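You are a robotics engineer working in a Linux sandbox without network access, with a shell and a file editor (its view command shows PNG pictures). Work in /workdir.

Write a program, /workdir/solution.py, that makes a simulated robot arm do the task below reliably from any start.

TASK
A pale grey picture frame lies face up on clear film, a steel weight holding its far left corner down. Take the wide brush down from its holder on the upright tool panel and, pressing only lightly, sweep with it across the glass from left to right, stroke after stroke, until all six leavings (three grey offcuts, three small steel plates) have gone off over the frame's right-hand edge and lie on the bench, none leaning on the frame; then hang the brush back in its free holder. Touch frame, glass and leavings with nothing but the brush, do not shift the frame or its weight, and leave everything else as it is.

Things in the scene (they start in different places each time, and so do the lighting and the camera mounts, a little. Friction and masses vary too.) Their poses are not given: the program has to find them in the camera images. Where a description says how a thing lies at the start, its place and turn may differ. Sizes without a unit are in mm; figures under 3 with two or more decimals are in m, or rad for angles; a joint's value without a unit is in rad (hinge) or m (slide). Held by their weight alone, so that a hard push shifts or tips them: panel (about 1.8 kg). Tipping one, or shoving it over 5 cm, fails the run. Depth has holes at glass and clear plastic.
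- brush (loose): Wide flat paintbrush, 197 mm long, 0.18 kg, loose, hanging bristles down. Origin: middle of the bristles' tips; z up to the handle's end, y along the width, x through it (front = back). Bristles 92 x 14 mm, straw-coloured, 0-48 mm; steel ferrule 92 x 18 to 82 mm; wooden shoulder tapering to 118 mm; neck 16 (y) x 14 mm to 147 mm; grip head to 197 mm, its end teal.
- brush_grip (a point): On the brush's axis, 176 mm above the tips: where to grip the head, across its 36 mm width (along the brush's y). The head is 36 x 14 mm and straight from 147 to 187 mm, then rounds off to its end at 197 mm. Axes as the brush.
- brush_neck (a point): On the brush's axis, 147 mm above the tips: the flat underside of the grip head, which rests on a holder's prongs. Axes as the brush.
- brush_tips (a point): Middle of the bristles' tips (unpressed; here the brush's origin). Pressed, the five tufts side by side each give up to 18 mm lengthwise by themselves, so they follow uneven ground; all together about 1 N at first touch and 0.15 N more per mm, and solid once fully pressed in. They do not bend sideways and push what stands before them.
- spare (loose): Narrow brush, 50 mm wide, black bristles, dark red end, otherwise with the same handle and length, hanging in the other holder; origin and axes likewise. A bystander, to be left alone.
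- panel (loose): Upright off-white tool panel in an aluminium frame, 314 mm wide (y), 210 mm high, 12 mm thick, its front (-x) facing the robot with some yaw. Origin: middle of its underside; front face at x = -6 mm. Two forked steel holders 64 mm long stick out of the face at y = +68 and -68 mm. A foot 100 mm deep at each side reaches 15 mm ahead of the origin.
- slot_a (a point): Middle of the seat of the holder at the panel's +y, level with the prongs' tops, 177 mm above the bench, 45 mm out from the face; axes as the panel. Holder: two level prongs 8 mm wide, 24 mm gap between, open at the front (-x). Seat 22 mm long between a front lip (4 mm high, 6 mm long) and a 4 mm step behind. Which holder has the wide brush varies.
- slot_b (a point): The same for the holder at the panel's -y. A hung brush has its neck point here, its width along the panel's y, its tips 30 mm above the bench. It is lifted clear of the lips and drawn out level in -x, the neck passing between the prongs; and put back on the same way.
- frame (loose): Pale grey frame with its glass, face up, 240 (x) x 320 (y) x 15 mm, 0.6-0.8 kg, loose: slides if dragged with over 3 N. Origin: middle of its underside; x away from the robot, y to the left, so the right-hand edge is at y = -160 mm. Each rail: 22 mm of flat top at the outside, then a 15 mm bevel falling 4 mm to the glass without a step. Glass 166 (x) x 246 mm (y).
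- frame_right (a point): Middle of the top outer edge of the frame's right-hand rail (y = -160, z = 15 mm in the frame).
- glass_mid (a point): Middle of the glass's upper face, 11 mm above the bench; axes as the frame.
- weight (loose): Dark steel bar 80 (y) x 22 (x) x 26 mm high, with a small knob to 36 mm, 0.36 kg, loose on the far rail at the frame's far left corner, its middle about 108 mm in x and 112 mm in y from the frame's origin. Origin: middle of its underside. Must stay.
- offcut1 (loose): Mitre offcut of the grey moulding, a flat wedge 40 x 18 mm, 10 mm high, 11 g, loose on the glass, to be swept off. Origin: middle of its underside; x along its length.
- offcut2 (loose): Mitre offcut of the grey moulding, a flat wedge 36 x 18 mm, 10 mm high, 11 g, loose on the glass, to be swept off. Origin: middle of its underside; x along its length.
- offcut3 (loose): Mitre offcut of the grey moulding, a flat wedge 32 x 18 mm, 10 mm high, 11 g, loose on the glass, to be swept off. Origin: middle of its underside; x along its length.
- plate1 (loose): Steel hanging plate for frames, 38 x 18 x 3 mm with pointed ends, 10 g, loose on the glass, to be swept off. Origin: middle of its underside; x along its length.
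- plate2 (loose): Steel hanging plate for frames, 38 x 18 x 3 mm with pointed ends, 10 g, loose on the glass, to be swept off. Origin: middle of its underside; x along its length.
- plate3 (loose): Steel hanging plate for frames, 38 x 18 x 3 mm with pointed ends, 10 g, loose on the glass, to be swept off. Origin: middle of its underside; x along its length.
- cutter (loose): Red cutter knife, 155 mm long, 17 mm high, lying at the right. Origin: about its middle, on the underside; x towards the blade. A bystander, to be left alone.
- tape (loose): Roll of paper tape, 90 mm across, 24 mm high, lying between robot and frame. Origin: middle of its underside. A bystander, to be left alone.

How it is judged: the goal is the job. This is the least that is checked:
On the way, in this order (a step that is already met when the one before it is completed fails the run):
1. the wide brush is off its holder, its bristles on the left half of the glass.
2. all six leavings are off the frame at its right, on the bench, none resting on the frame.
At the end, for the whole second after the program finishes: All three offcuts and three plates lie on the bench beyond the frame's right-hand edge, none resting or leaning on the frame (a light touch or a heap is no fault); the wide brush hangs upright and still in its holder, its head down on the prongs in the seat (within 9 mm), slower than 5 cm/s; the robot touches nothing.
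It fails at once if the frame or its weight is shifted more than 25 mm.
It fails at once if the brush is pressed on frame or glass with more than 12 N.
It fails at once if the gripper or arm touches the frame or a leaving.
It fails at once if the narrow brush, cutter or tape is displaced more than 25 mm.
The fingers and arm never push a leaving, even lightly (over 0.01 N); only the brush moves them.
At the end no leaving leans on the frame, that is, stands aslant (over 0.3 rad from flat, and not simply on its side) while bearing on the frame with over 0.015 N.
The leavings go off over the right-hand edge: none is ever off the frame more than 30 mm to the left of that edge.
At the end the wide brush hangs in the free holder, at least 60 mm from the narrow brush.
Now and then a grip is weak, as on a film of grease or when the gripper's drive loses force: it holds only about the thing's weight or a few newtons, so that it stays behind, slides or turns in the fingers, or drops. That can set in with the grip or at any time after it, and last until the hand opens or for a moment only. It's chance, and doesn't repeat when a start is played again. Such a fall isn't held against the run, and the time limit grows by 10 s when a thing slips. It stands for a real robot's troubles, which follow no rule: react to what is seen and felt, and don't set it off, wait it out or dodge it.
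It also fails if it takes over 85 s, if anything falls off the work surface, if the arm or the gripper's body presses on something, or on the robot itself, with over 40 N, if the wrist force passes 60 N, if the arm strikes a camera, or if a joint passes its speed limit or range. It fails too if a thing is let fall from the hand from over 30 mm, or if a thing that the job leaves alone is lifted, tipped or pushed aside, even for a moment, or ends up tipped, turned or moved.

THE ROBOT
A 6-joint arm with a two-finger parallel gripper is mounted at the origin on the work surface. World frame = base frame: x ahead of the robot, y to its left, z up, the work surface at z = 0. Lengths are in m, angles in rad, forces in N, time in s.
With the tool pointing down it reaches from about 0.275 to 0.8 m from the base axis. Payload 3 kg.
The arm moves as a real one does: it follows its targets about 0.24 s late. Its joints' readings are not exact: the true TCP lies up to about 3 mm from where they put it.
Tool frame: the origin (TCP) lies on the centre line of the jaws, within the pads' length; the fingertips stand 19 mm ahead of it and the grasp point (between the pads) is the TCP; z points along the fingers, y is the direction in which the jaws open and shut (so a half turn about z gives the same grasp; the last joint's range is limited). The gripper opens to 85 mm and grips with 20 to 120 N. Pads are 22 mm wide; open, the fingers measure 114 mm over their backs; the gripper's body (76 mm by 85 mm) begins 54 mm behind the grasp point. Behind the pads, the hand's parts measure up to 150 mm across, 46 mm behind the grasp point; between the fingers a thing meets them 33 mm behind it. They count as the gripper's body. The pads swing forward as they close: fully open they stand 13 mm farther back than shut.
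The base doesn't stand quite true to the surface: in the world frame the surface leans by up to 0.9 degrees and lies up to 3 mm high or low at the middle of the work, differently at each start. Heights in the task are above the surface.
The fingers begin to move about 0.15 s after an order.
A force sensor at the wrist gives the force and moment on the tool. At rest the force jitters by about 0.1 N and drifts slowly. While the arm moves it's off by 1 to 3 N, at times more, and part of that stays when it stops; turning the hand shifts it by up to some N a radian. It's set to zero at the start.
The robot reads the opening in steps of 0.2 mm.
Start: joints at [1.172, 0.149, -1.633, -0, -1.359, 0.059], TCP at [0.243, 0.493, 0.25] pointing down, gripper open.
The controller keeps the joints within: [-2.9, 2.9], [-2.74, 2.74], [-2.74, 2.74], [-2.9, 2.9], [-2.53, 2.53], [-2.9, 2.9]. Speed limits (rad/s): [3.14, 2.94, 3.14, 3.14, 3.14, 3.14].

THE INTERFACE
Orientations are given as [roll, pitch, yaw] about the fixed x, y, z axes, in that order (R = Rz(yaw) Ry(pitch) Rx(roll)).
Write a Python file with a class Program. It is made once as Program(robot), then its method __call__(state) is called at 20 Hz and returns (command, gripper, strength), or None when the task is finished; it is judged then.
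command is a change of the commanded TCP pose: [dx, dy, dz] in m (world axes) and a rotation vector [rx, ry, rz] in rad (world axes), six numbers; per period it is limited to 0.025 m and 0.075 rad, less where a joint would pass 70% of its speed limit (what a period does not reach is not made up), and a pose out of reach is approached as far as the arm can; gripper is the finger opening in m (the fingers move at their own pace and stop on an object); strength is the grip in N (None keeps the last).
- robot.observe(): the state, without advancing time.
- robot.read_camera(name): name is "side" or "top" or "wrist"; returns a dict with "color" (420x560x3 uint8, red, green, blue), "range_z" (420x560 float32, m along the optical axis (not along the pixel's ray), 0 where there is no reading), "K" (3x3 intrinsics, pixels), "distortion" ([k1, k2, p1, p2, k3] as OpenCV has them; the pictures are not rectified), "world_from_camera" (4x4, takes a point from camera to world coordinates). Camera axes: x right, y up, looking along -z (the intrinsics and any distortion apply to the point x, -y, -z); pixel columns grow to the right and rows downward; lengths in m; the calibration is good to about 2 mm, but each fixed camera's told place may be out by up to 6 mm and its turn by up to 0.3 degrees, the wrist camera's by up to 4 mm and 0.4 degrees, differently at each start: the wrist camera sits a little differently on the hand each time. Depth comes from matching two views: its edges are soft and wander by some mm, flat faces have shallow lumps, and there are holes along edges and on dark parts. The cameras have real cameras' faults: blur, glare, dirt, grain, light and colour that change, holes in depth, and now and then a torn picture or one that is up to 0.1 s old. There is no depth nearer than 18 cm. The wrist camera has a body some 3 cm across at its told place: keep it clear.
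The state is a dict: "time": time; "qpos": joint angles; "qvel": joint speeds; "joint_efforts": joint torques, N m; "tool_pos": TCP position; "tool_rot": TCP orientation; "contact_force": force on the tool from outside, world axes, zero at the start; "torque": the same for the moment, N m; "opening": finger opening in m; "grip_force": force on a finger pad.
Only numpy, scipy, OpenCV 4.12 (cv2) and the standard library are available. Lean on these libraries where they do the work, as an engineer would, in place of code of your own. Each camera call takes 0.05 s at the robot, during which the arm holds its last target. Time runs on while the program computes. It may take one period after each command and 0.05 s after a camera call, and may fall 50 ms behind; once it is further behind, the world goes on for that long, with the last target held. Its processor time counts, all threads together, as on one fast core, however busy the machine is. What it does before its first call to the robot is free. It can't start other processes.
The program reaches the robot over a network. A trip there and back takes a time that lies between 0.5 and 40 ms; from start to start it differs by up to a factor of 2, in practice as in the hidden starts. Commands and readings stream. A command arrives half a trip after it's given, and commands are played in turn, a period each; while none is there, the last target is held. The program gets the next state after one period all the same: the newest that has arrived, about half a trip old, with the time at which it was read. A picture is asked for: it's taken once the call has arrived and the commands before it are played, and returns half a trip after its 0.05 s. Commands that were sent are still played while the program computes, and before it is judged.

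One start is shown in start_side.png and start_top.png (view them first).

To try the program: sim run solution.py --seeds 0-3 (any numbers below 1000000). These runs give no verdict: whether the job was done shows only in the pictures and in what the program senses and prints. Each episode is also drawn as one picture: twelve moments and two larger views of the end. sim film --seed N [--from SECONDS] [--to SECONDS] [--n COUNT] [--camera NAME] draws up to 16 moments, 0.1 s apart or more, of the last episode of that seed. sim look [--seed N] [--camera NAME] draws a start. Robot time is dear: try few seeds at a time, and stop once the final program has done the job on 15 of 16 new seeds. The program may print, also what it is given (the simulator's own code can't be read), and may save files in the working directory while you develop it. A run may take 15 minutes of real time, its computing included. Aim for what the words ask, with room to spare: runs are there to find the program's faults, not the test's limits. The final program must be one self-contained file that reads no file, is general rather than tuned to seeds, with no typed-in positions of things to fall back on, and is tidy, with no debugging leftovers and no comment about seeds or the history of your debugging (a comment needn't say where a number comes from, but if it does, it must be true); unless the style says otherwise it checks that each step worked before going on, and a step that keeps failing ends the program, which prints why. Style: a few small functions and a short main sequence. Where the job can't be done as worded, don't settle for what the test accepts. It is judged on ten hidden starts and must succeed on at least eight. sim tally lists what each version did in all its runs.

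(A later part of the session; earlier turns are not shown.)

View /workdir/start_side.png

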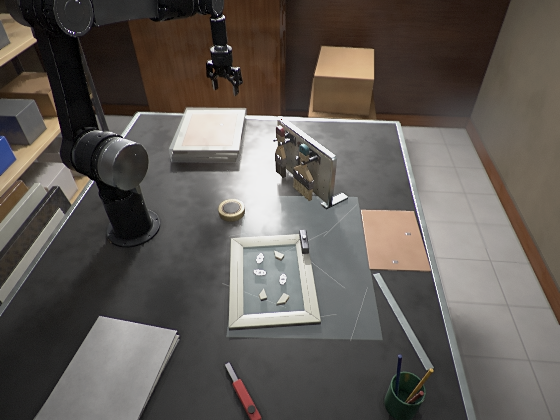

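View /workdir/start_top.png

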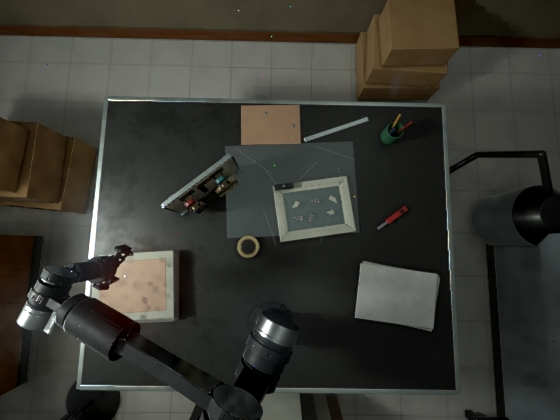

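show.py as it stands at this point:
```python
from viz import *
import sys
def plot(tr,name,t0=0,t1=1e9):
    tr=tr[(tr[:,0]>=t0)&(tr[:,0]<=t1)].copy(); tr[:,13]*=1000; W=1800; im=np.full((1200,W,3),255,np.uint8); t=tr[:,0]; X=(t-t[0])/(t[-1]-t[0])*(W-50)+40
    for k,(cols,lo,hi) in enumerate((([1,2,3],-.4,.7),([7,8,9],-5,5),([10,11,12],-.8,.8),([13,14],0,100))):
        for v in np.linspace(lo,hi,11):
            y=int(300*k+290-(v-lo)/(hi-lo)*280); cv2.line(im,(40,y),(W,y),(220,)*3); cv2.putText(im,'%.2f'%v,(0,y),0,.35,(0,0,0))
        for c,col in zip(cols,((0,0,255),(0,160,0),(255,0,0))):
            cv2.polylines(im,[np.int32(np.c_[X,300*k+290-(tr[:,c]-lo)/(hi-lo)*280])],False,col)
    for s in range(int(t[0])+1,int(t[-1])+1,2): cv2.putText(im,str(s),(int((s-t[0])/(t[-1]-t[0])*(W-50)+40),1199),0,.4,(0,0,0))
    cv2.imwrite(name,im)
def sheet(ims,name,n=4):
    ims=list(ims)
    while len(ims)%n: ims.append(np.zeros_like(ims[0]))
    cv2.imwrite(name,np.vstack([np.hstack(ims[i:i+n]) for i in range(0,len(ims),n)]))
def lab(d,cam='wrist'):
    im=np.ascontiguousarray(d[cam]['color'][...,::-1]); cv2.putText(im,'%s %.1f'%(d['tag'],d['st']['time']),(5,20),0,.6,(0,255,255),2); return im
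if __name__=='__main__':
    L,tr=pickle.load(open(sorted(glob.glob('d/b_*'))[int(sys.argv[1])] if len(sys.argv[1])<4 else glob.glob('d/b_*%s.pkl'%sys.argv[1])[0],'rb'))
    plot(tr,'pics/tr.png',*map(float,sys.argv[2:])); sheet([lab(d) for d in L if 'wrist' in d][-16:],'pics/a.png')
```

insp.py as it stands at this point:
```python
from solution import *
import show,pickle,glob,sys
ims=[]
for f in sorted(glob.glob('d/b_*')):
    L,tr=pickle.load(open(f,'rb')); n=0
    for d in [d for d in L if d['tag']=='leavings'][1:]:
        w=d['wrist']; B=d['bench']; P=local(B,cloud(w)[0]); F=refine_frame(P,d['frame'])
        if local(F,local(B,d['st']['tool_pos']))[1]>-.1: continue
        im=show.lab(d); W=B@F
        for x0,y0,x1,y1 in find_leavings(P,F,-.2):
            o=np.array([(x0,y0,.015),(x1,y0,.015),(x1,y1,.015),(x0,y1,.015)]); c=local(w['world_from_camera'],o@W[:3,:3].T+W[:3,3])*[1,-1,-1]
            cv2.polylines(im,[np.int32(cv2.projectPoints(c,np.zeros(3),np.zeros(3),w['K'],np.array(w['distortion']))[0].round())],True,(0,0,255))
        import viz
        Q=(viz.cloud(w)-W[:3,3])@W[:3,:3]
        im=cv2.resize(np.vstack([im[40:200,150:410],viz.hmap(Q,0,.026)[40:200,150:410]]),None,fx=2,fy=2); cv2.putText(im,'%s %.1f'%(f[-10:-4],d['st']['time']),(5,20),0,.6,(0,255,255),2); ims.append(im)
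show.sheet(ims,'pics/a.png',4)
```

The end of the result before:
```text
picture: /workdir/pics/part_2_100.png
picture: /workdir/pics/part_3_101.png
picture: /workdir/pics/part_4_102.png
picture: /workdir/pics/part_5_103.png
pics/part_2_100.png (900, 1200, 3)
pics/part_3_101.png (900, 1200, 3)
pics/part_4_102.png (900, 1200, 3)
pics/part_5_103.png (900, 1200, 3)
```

```bash
cd /workdir; cat > verify.py <<'E'
import sys,subprocess,glob,cv2,numpy as np,os
ims=[]
for a in sys.argv[1:]:
    s,t=a.split(':'); t=float(t)
    o=subprocess.run(['sim','film','--seed',s,'--from',str(t),'--to',str(t+.1),'--n','1','--camera','wrist'],capture_output=True,text=True).stdout.split()[-1]
    w=cv2.resize(cv2.imread(o),(1120,840))[0:420,280:840]
    f=cv2.imread(max(glob.glob('pics/film_*_%s.png'%s),key=os.path.getmtime))
    im=np.vstack([w,np.hstack([f[760:960,130:410],cv2.resize(f[810:970,790:1014],(280,200))])]); cv2.putText(im,s,(5,25),0,.8,(0,255,255),2); ims.append(im)
import show; show.sheet(ims,'pics/a.png',4)
E
python3 verify.py 100:26.7 101:26.1 102:26.3 103:27.0
```

View /workdir/pics/a.png

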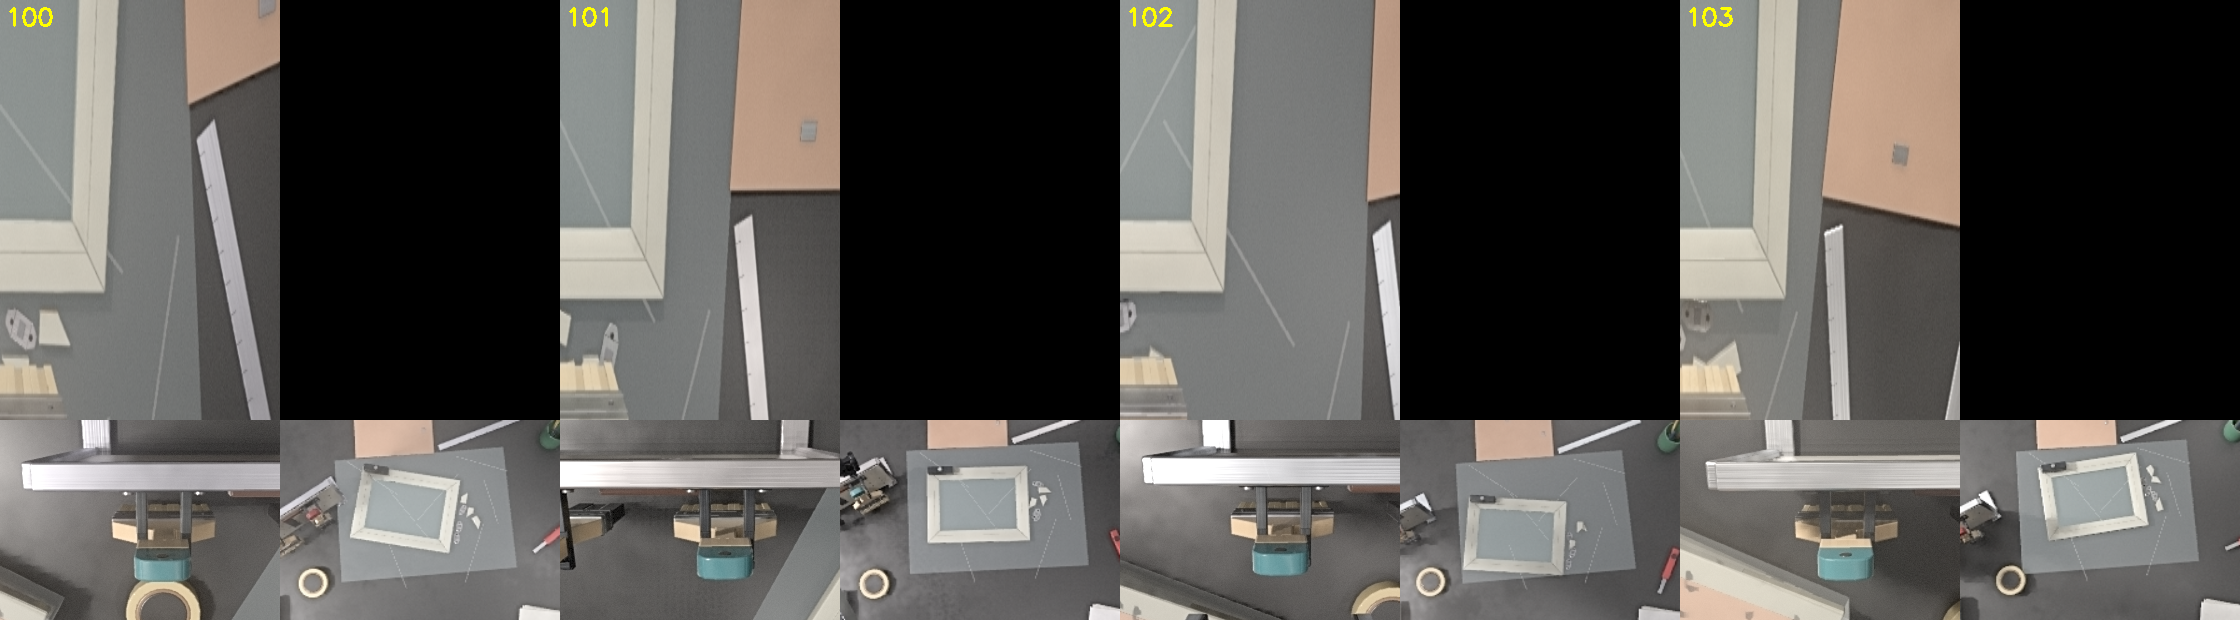

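```bash
cd /workdir; sed -i 's/w=cv2.resize(cv2.imread(o),(1120,840))\[0:420,280:840\]/w=cv2.imread(o); w=cv2.resize(w[:,:w.shape[1]\/\/2],(1120,840))[100:400,280:840]/' verify.py; sim run solution.py --seeds 104-109 | grep -v drawn
```

```text
seed 104: ran (37.41 s, 0.07 s of it while the program computed)
  peaks (forces smoothed over 0.04 s; joint_speed as a share of its limit): {'wrist_N': 4.26, 'joint_speed': 0.52}
  printed:
    The leavings are off the frame and the brush hangs in its holder.
seed 105: ran (38.01 s, 0.08 s of it while the program computed)
  peaks (forces smoothed over 0.04 s; joint_speed as a share of its limit): {'wrist_N': 4.05, 'joint_speed': 0.54}
  printed:
    The leavings are off the frame and the brush hangs in its holder.
seed 106: ran (37.05 s, 0.08 s of it while the program computed)
  peaks (forces smoothed over 0.04 s; joint_speed as a share of its limit): {'wrist_N': 3.95, 'joint_speed': 0.52}
  printed:
    The leavings are off the frame and the brush hangs in its holder.
seed 107: ran (43.37 s, 0.1 s of it while the program computed)
  peaks (forces smoothed over 0.04 s; joint_speed as a share of its limit): {'wrist_N': 4.58, 'joint_speed': 0.46}
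  printed:
    The grip did not hold in the holder.
    The leavings are off the frame and the brush hangs in its holder.
seed 108: ran (38.53 s, 0.08 s of it while the program computed)
  peaks (forces smoothed over 0.04 s; joint_speed as a share of its limit): {'wrist_N': 3.87, 'joint_speed': 0.55}
  printed:
    The leavings are off the frame and the brush hangs in its holder.
seed 109: ran (44.68 s, 0.07 s of it while the program computed)
  peaks (forces smoothed over 0.04 s; joint_speed as a share of its limit): {'wrist_N': 3.81, 'joint_speed': 0.51}
  printed:
    The leavings are off the frame and the brush hangs in its holder.
6 run
```

```bash
cd /workdir; python3 verify.py 100:26.7 101:26.1 102:26.3 103:27.0 104:26.5 105:26.8 106:26.3 107:32.7 108:27 109:26.5 109:33.9
```

View /workdir/pics/a.png

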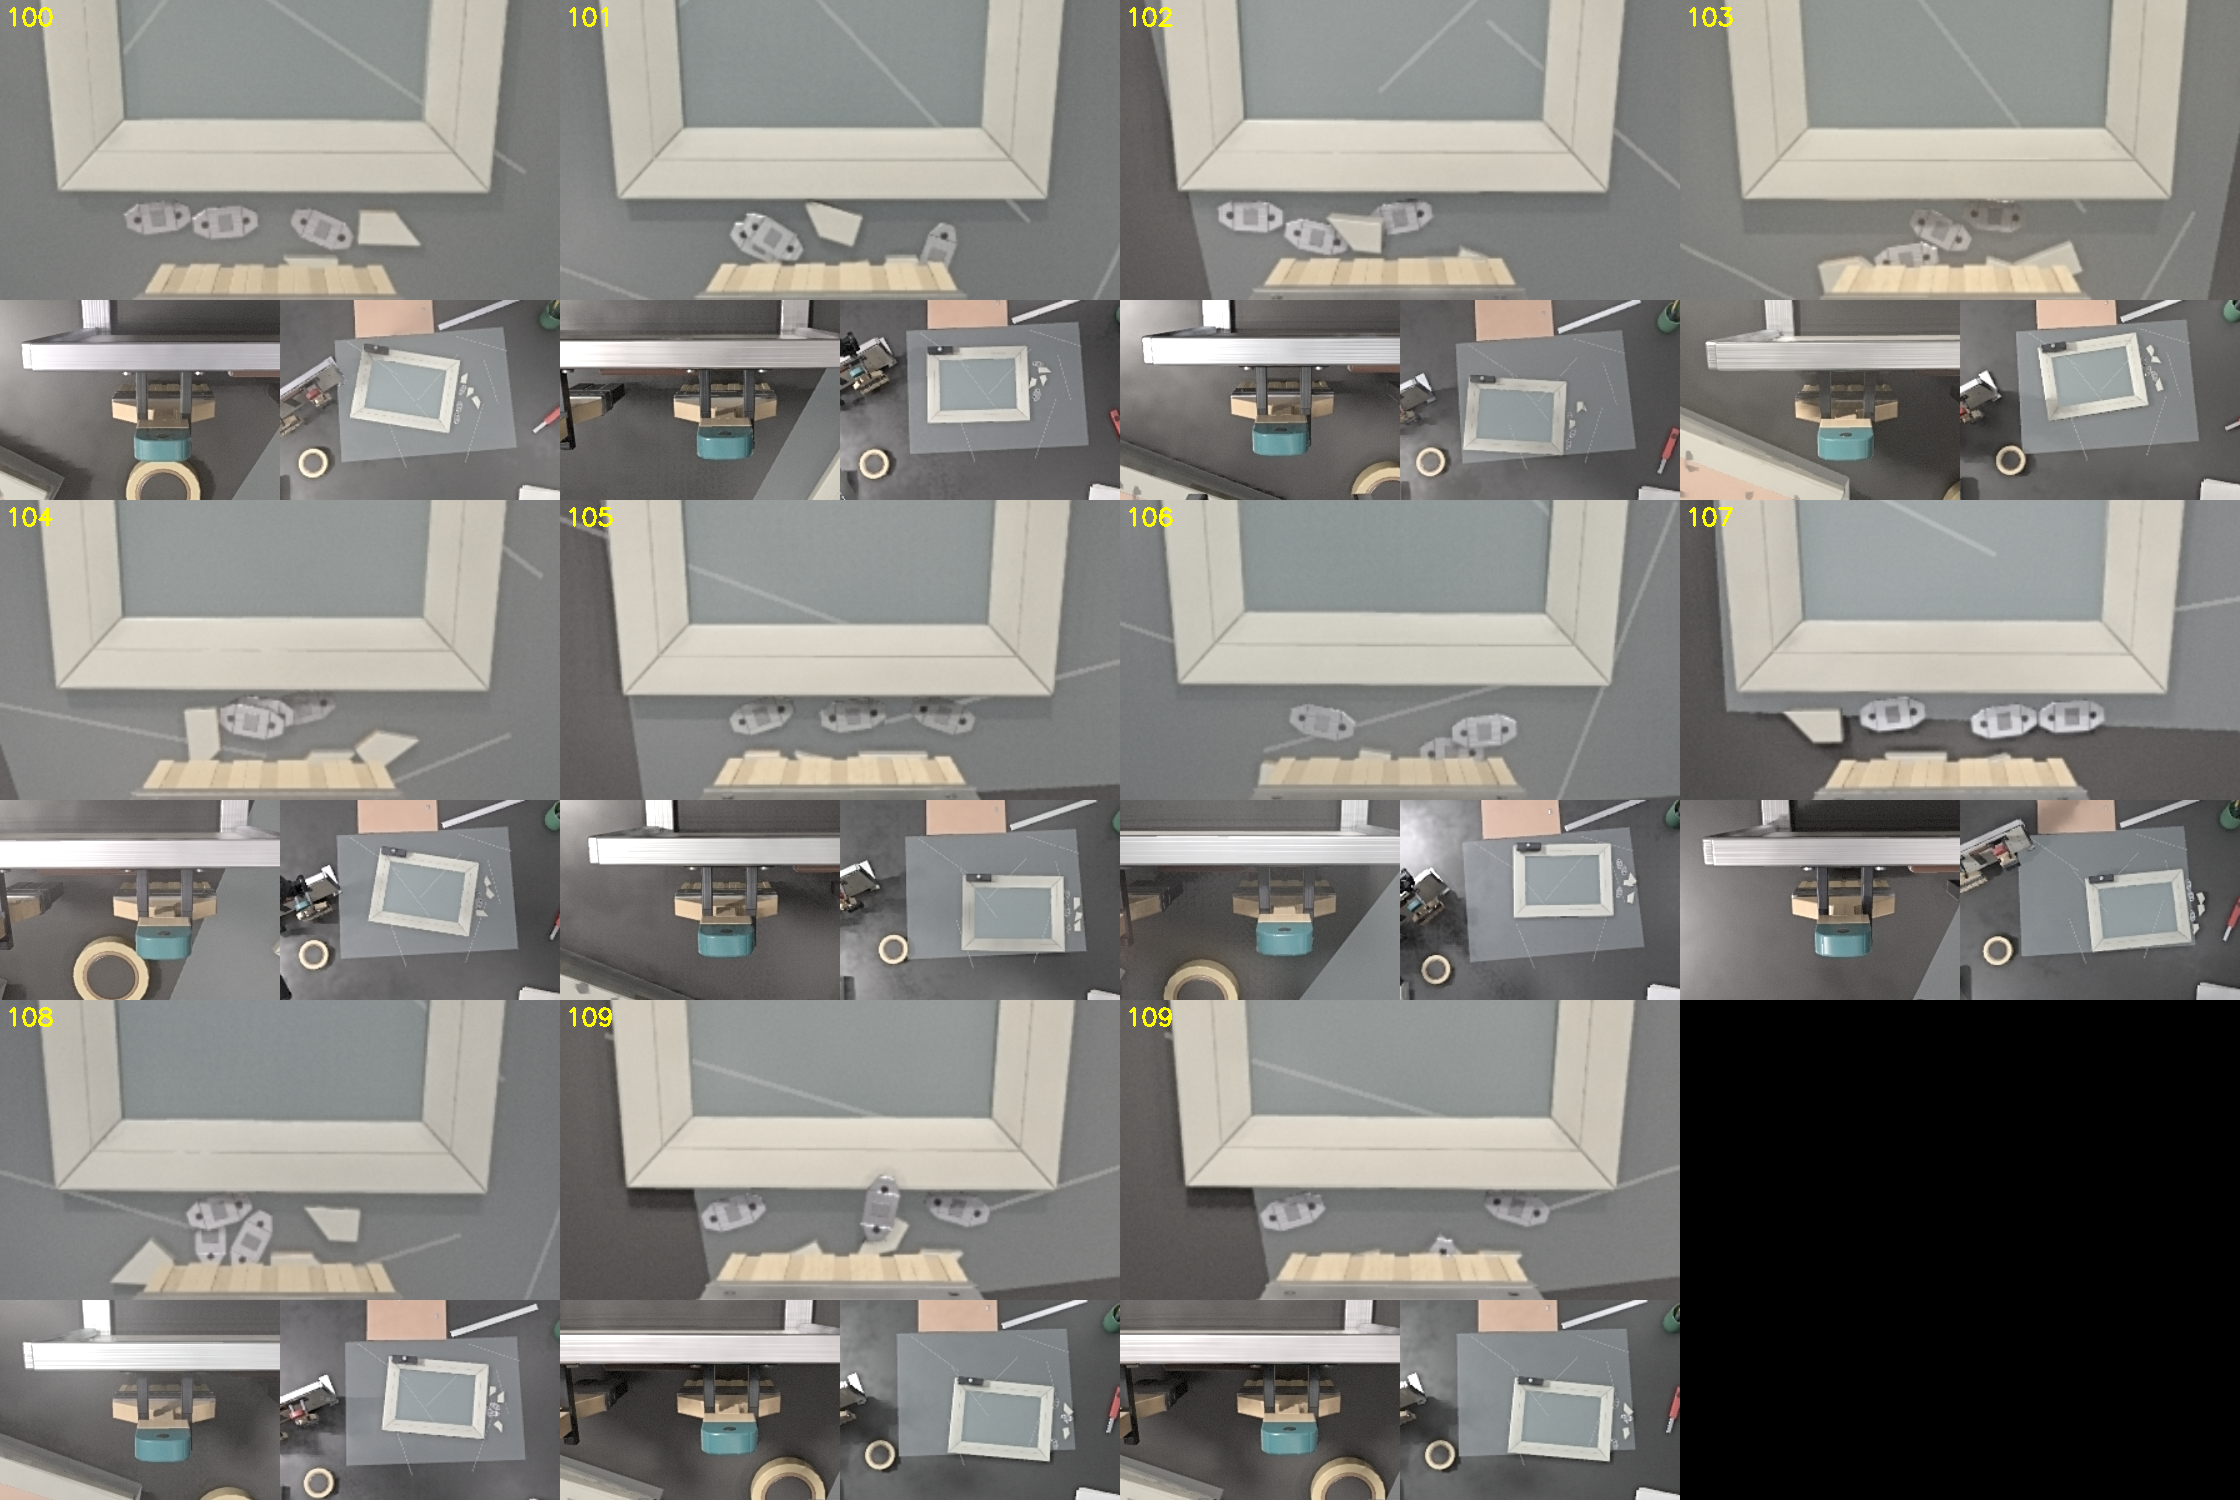

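```bash
cd /workdir; sim run solution.py --seeds 110-115 | grep -v drawn
```

```text
seed 110: ran (43.01 s, 0.08 s of it while the program computed)
  peaks (forces smoothed over 0.04 s; joint_speed as a share of its limit): {'wrist_N': 5.22, 'joint_speed': 0.51}
  printed:
    The grip did not hold in the holder.
    The leavings are off the frame and the brush hangs in its holder.
seed 111: ran (37.22 s, 0.09 s of it while the program computed)
  peaks (forces smoothed over 0.04 s; joint_speed as a share of its limit): {'wrist_N': 4.0, 'joint_speed': 0.49}
  printed:
    The leavings are off the frame and the brush hangs in its holder.
seed 112: ran (37.43 s, 0.07 s of it while the program computed)
  peaks (forces smoothed over 0.04 s; joint_speed as a share of its limit): {'wrist_N': 4.51, 'joint_speed': 0.53}
  printed:
    The leavings are off the frame and the brush hangs in its holder.
seed 113: ran (37.48 s, 0.08 s of it while the program computed)
  peaks (forces smoothed over 0.04 s; joint_speed as a share of its limit): {'wrist_N': 3.36, 'joint_speed': 0.49}
  printed:
    The leavings are off the frame and the brush hangs in its holder.
seed 114: ran (70.67 s, 0.07 s of it while the program computed)
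  peaks (forces smoothed over 0.04 s; joint_speed as a share of its limit): {'wrist_N': 4.82, 'joint_speed': 0.52}
  printed:
    The grip is not sound; hanging the brush up to grip it anew.
    The leavings are off the frame and the brush hangs in its holder.
seed 115: ran (37.51 s, 0.08 s of it while the program computed)
  peaks (forces smoothed over 0.04 s; joint_speed as a share of its limit): {'wrist_N': 4.52, 'joint_speed': 0.53}
  printed:
    The leavings are off the frame and the brush hangs in its holder.
6 run
```

```bash
cd /workdir; python3 verify.py 110:32.2 111:26.4 112:26.5 113:26.5 114:59.9 115:26.5; sim tally | tail -8
```

View /workdir/pics/a.png

```bash
cd /workdir; sim film --seed 114 --from 14 --to 62 --n 16 --camera wrist
```

```text
version 5, dev.py: 4 runs, on seeds 0,2-4; peak wrist force 19 N, highest fall 3 mm, largest shift of a thing to be left alone 1 mm
version 6, dev.py: 4 runs, on seeds 5-8; peak wrist force 5 N, highest fall 66 mm, largest shift of a thing to be left alone 0 mm
version 7, dev.py: 2 runs, on seeds 5,7; peak wrist force 6 N, highest fall 10 mm, largest shift of a thing to be left alone 1 mm
version 8, dev.py: 3 runs, on seeds 9-11; peak wrist force 4 N, highest fall 3 mm, largest shift of a thing to be left alone 0 mm
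version 9, dev.py: 4 runs, on seeds 12-15; peak wrist force 8 N, highest fall 94 mm, largest shift of a thing to be left alone 2 mm
version 10, dev.py: 4 runs, on seeds 16-19; peak wrist force 10 N, highest fall 87 mm, largest shift of a thing to be left alone 1 mm
version 11, dev.py: 3 runs, on seeds 16,19,21; peak wrist force 7 N, highest fall 98 mm, largest shift of a thing to be left alone 1 mm
version 12, solution.py as it stands: 16 runs, on seeds 100-115; peak wrist force 5 N, highest fall 6 mm, largest shift of a thing to be left alone 1 mm
```

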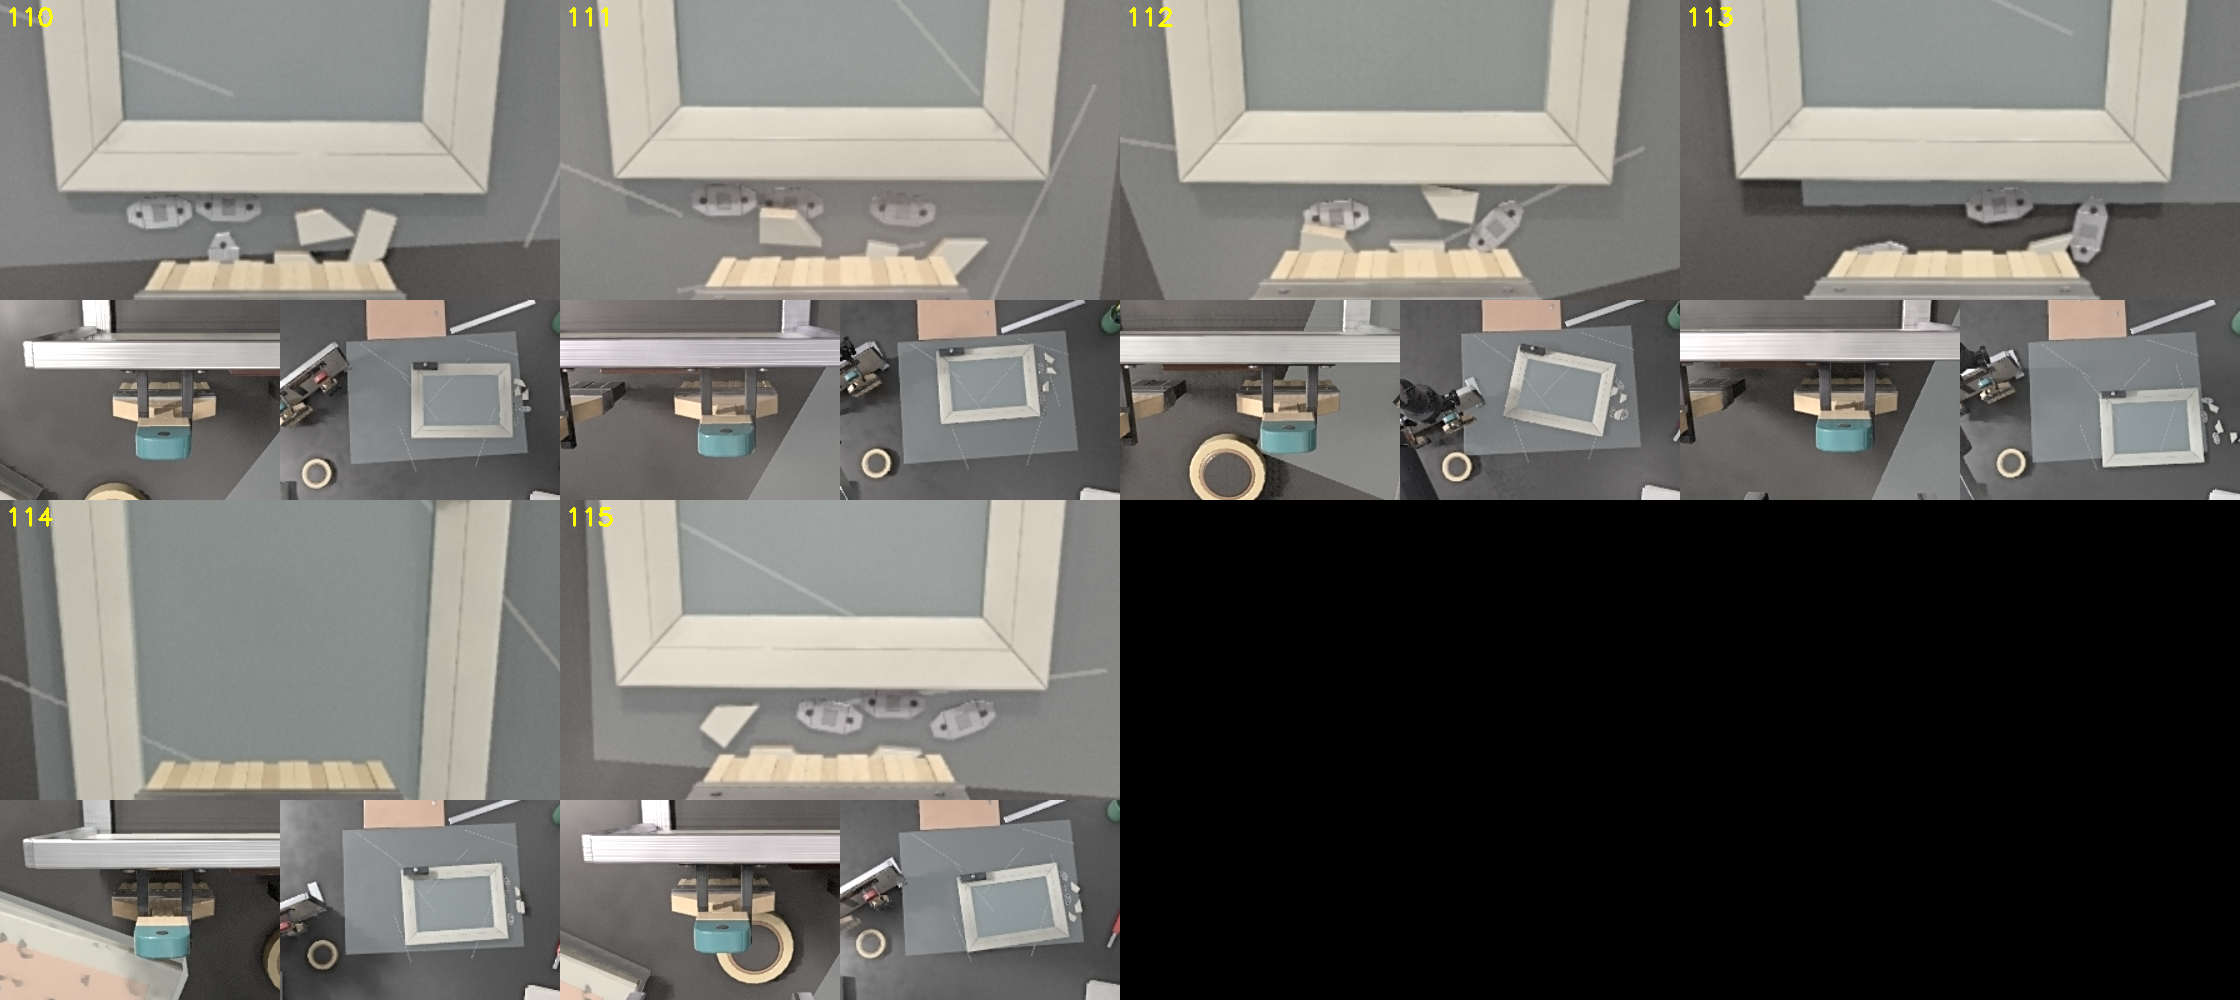

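```text
picture: /workdir/pics/part_27_114.png
```

View /workdir/pics/part_27_114.png

```bash
cd /workdir; python3 verify.py 114:58.6 114:59.0; sim tally | head -5
```

View /workdir/pics/a.png

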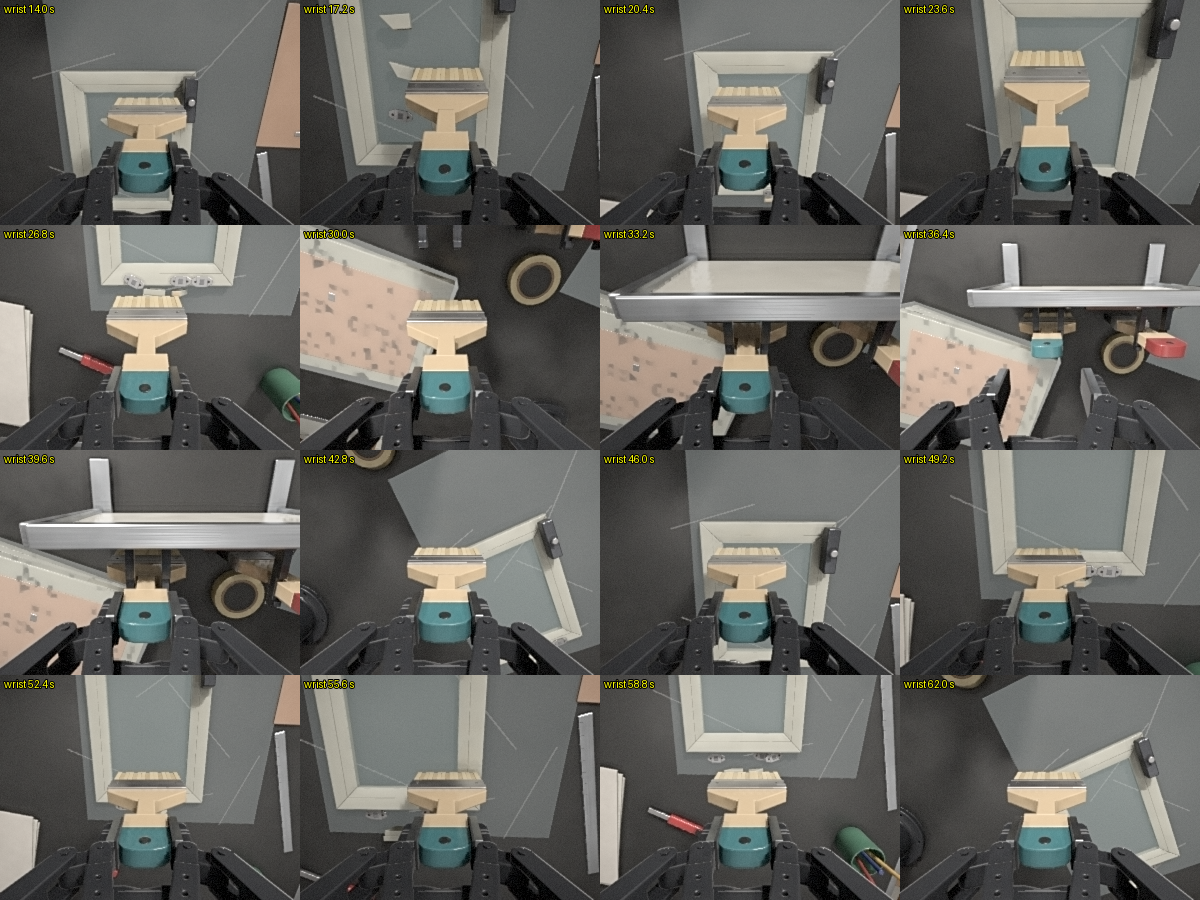

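```text
version 1, grab.py: 2 runs, on seeds 0-1; peak wrist force 0 N, highest fall 0 mm, largest shift of a thing to be left alone 0 mm
version 2, v.py: 3 runs, on seeds 0-2; peak wrist force 1 N, highest fall 0 mm, largest shift of a thing to be left alone 0 mm
version 3, v.py: 2 runs, on seeds 0-1; peak wrist force 15 N, highest fall 20 mm, largest shift of a thing to be left alone 42 mm
version 4, dev.py: 3 runs, on seeds 0,2-3; peak wrist force 21 N, highest fall 24 mm, largest shift of a thing to be left alone 28 mm
version 5, dev.py: 4 runs, on seeds 0,2-4; peak wrist force 19 N, highest fall 3 mm, largest shift of a thing to be left alone 1 mm
```

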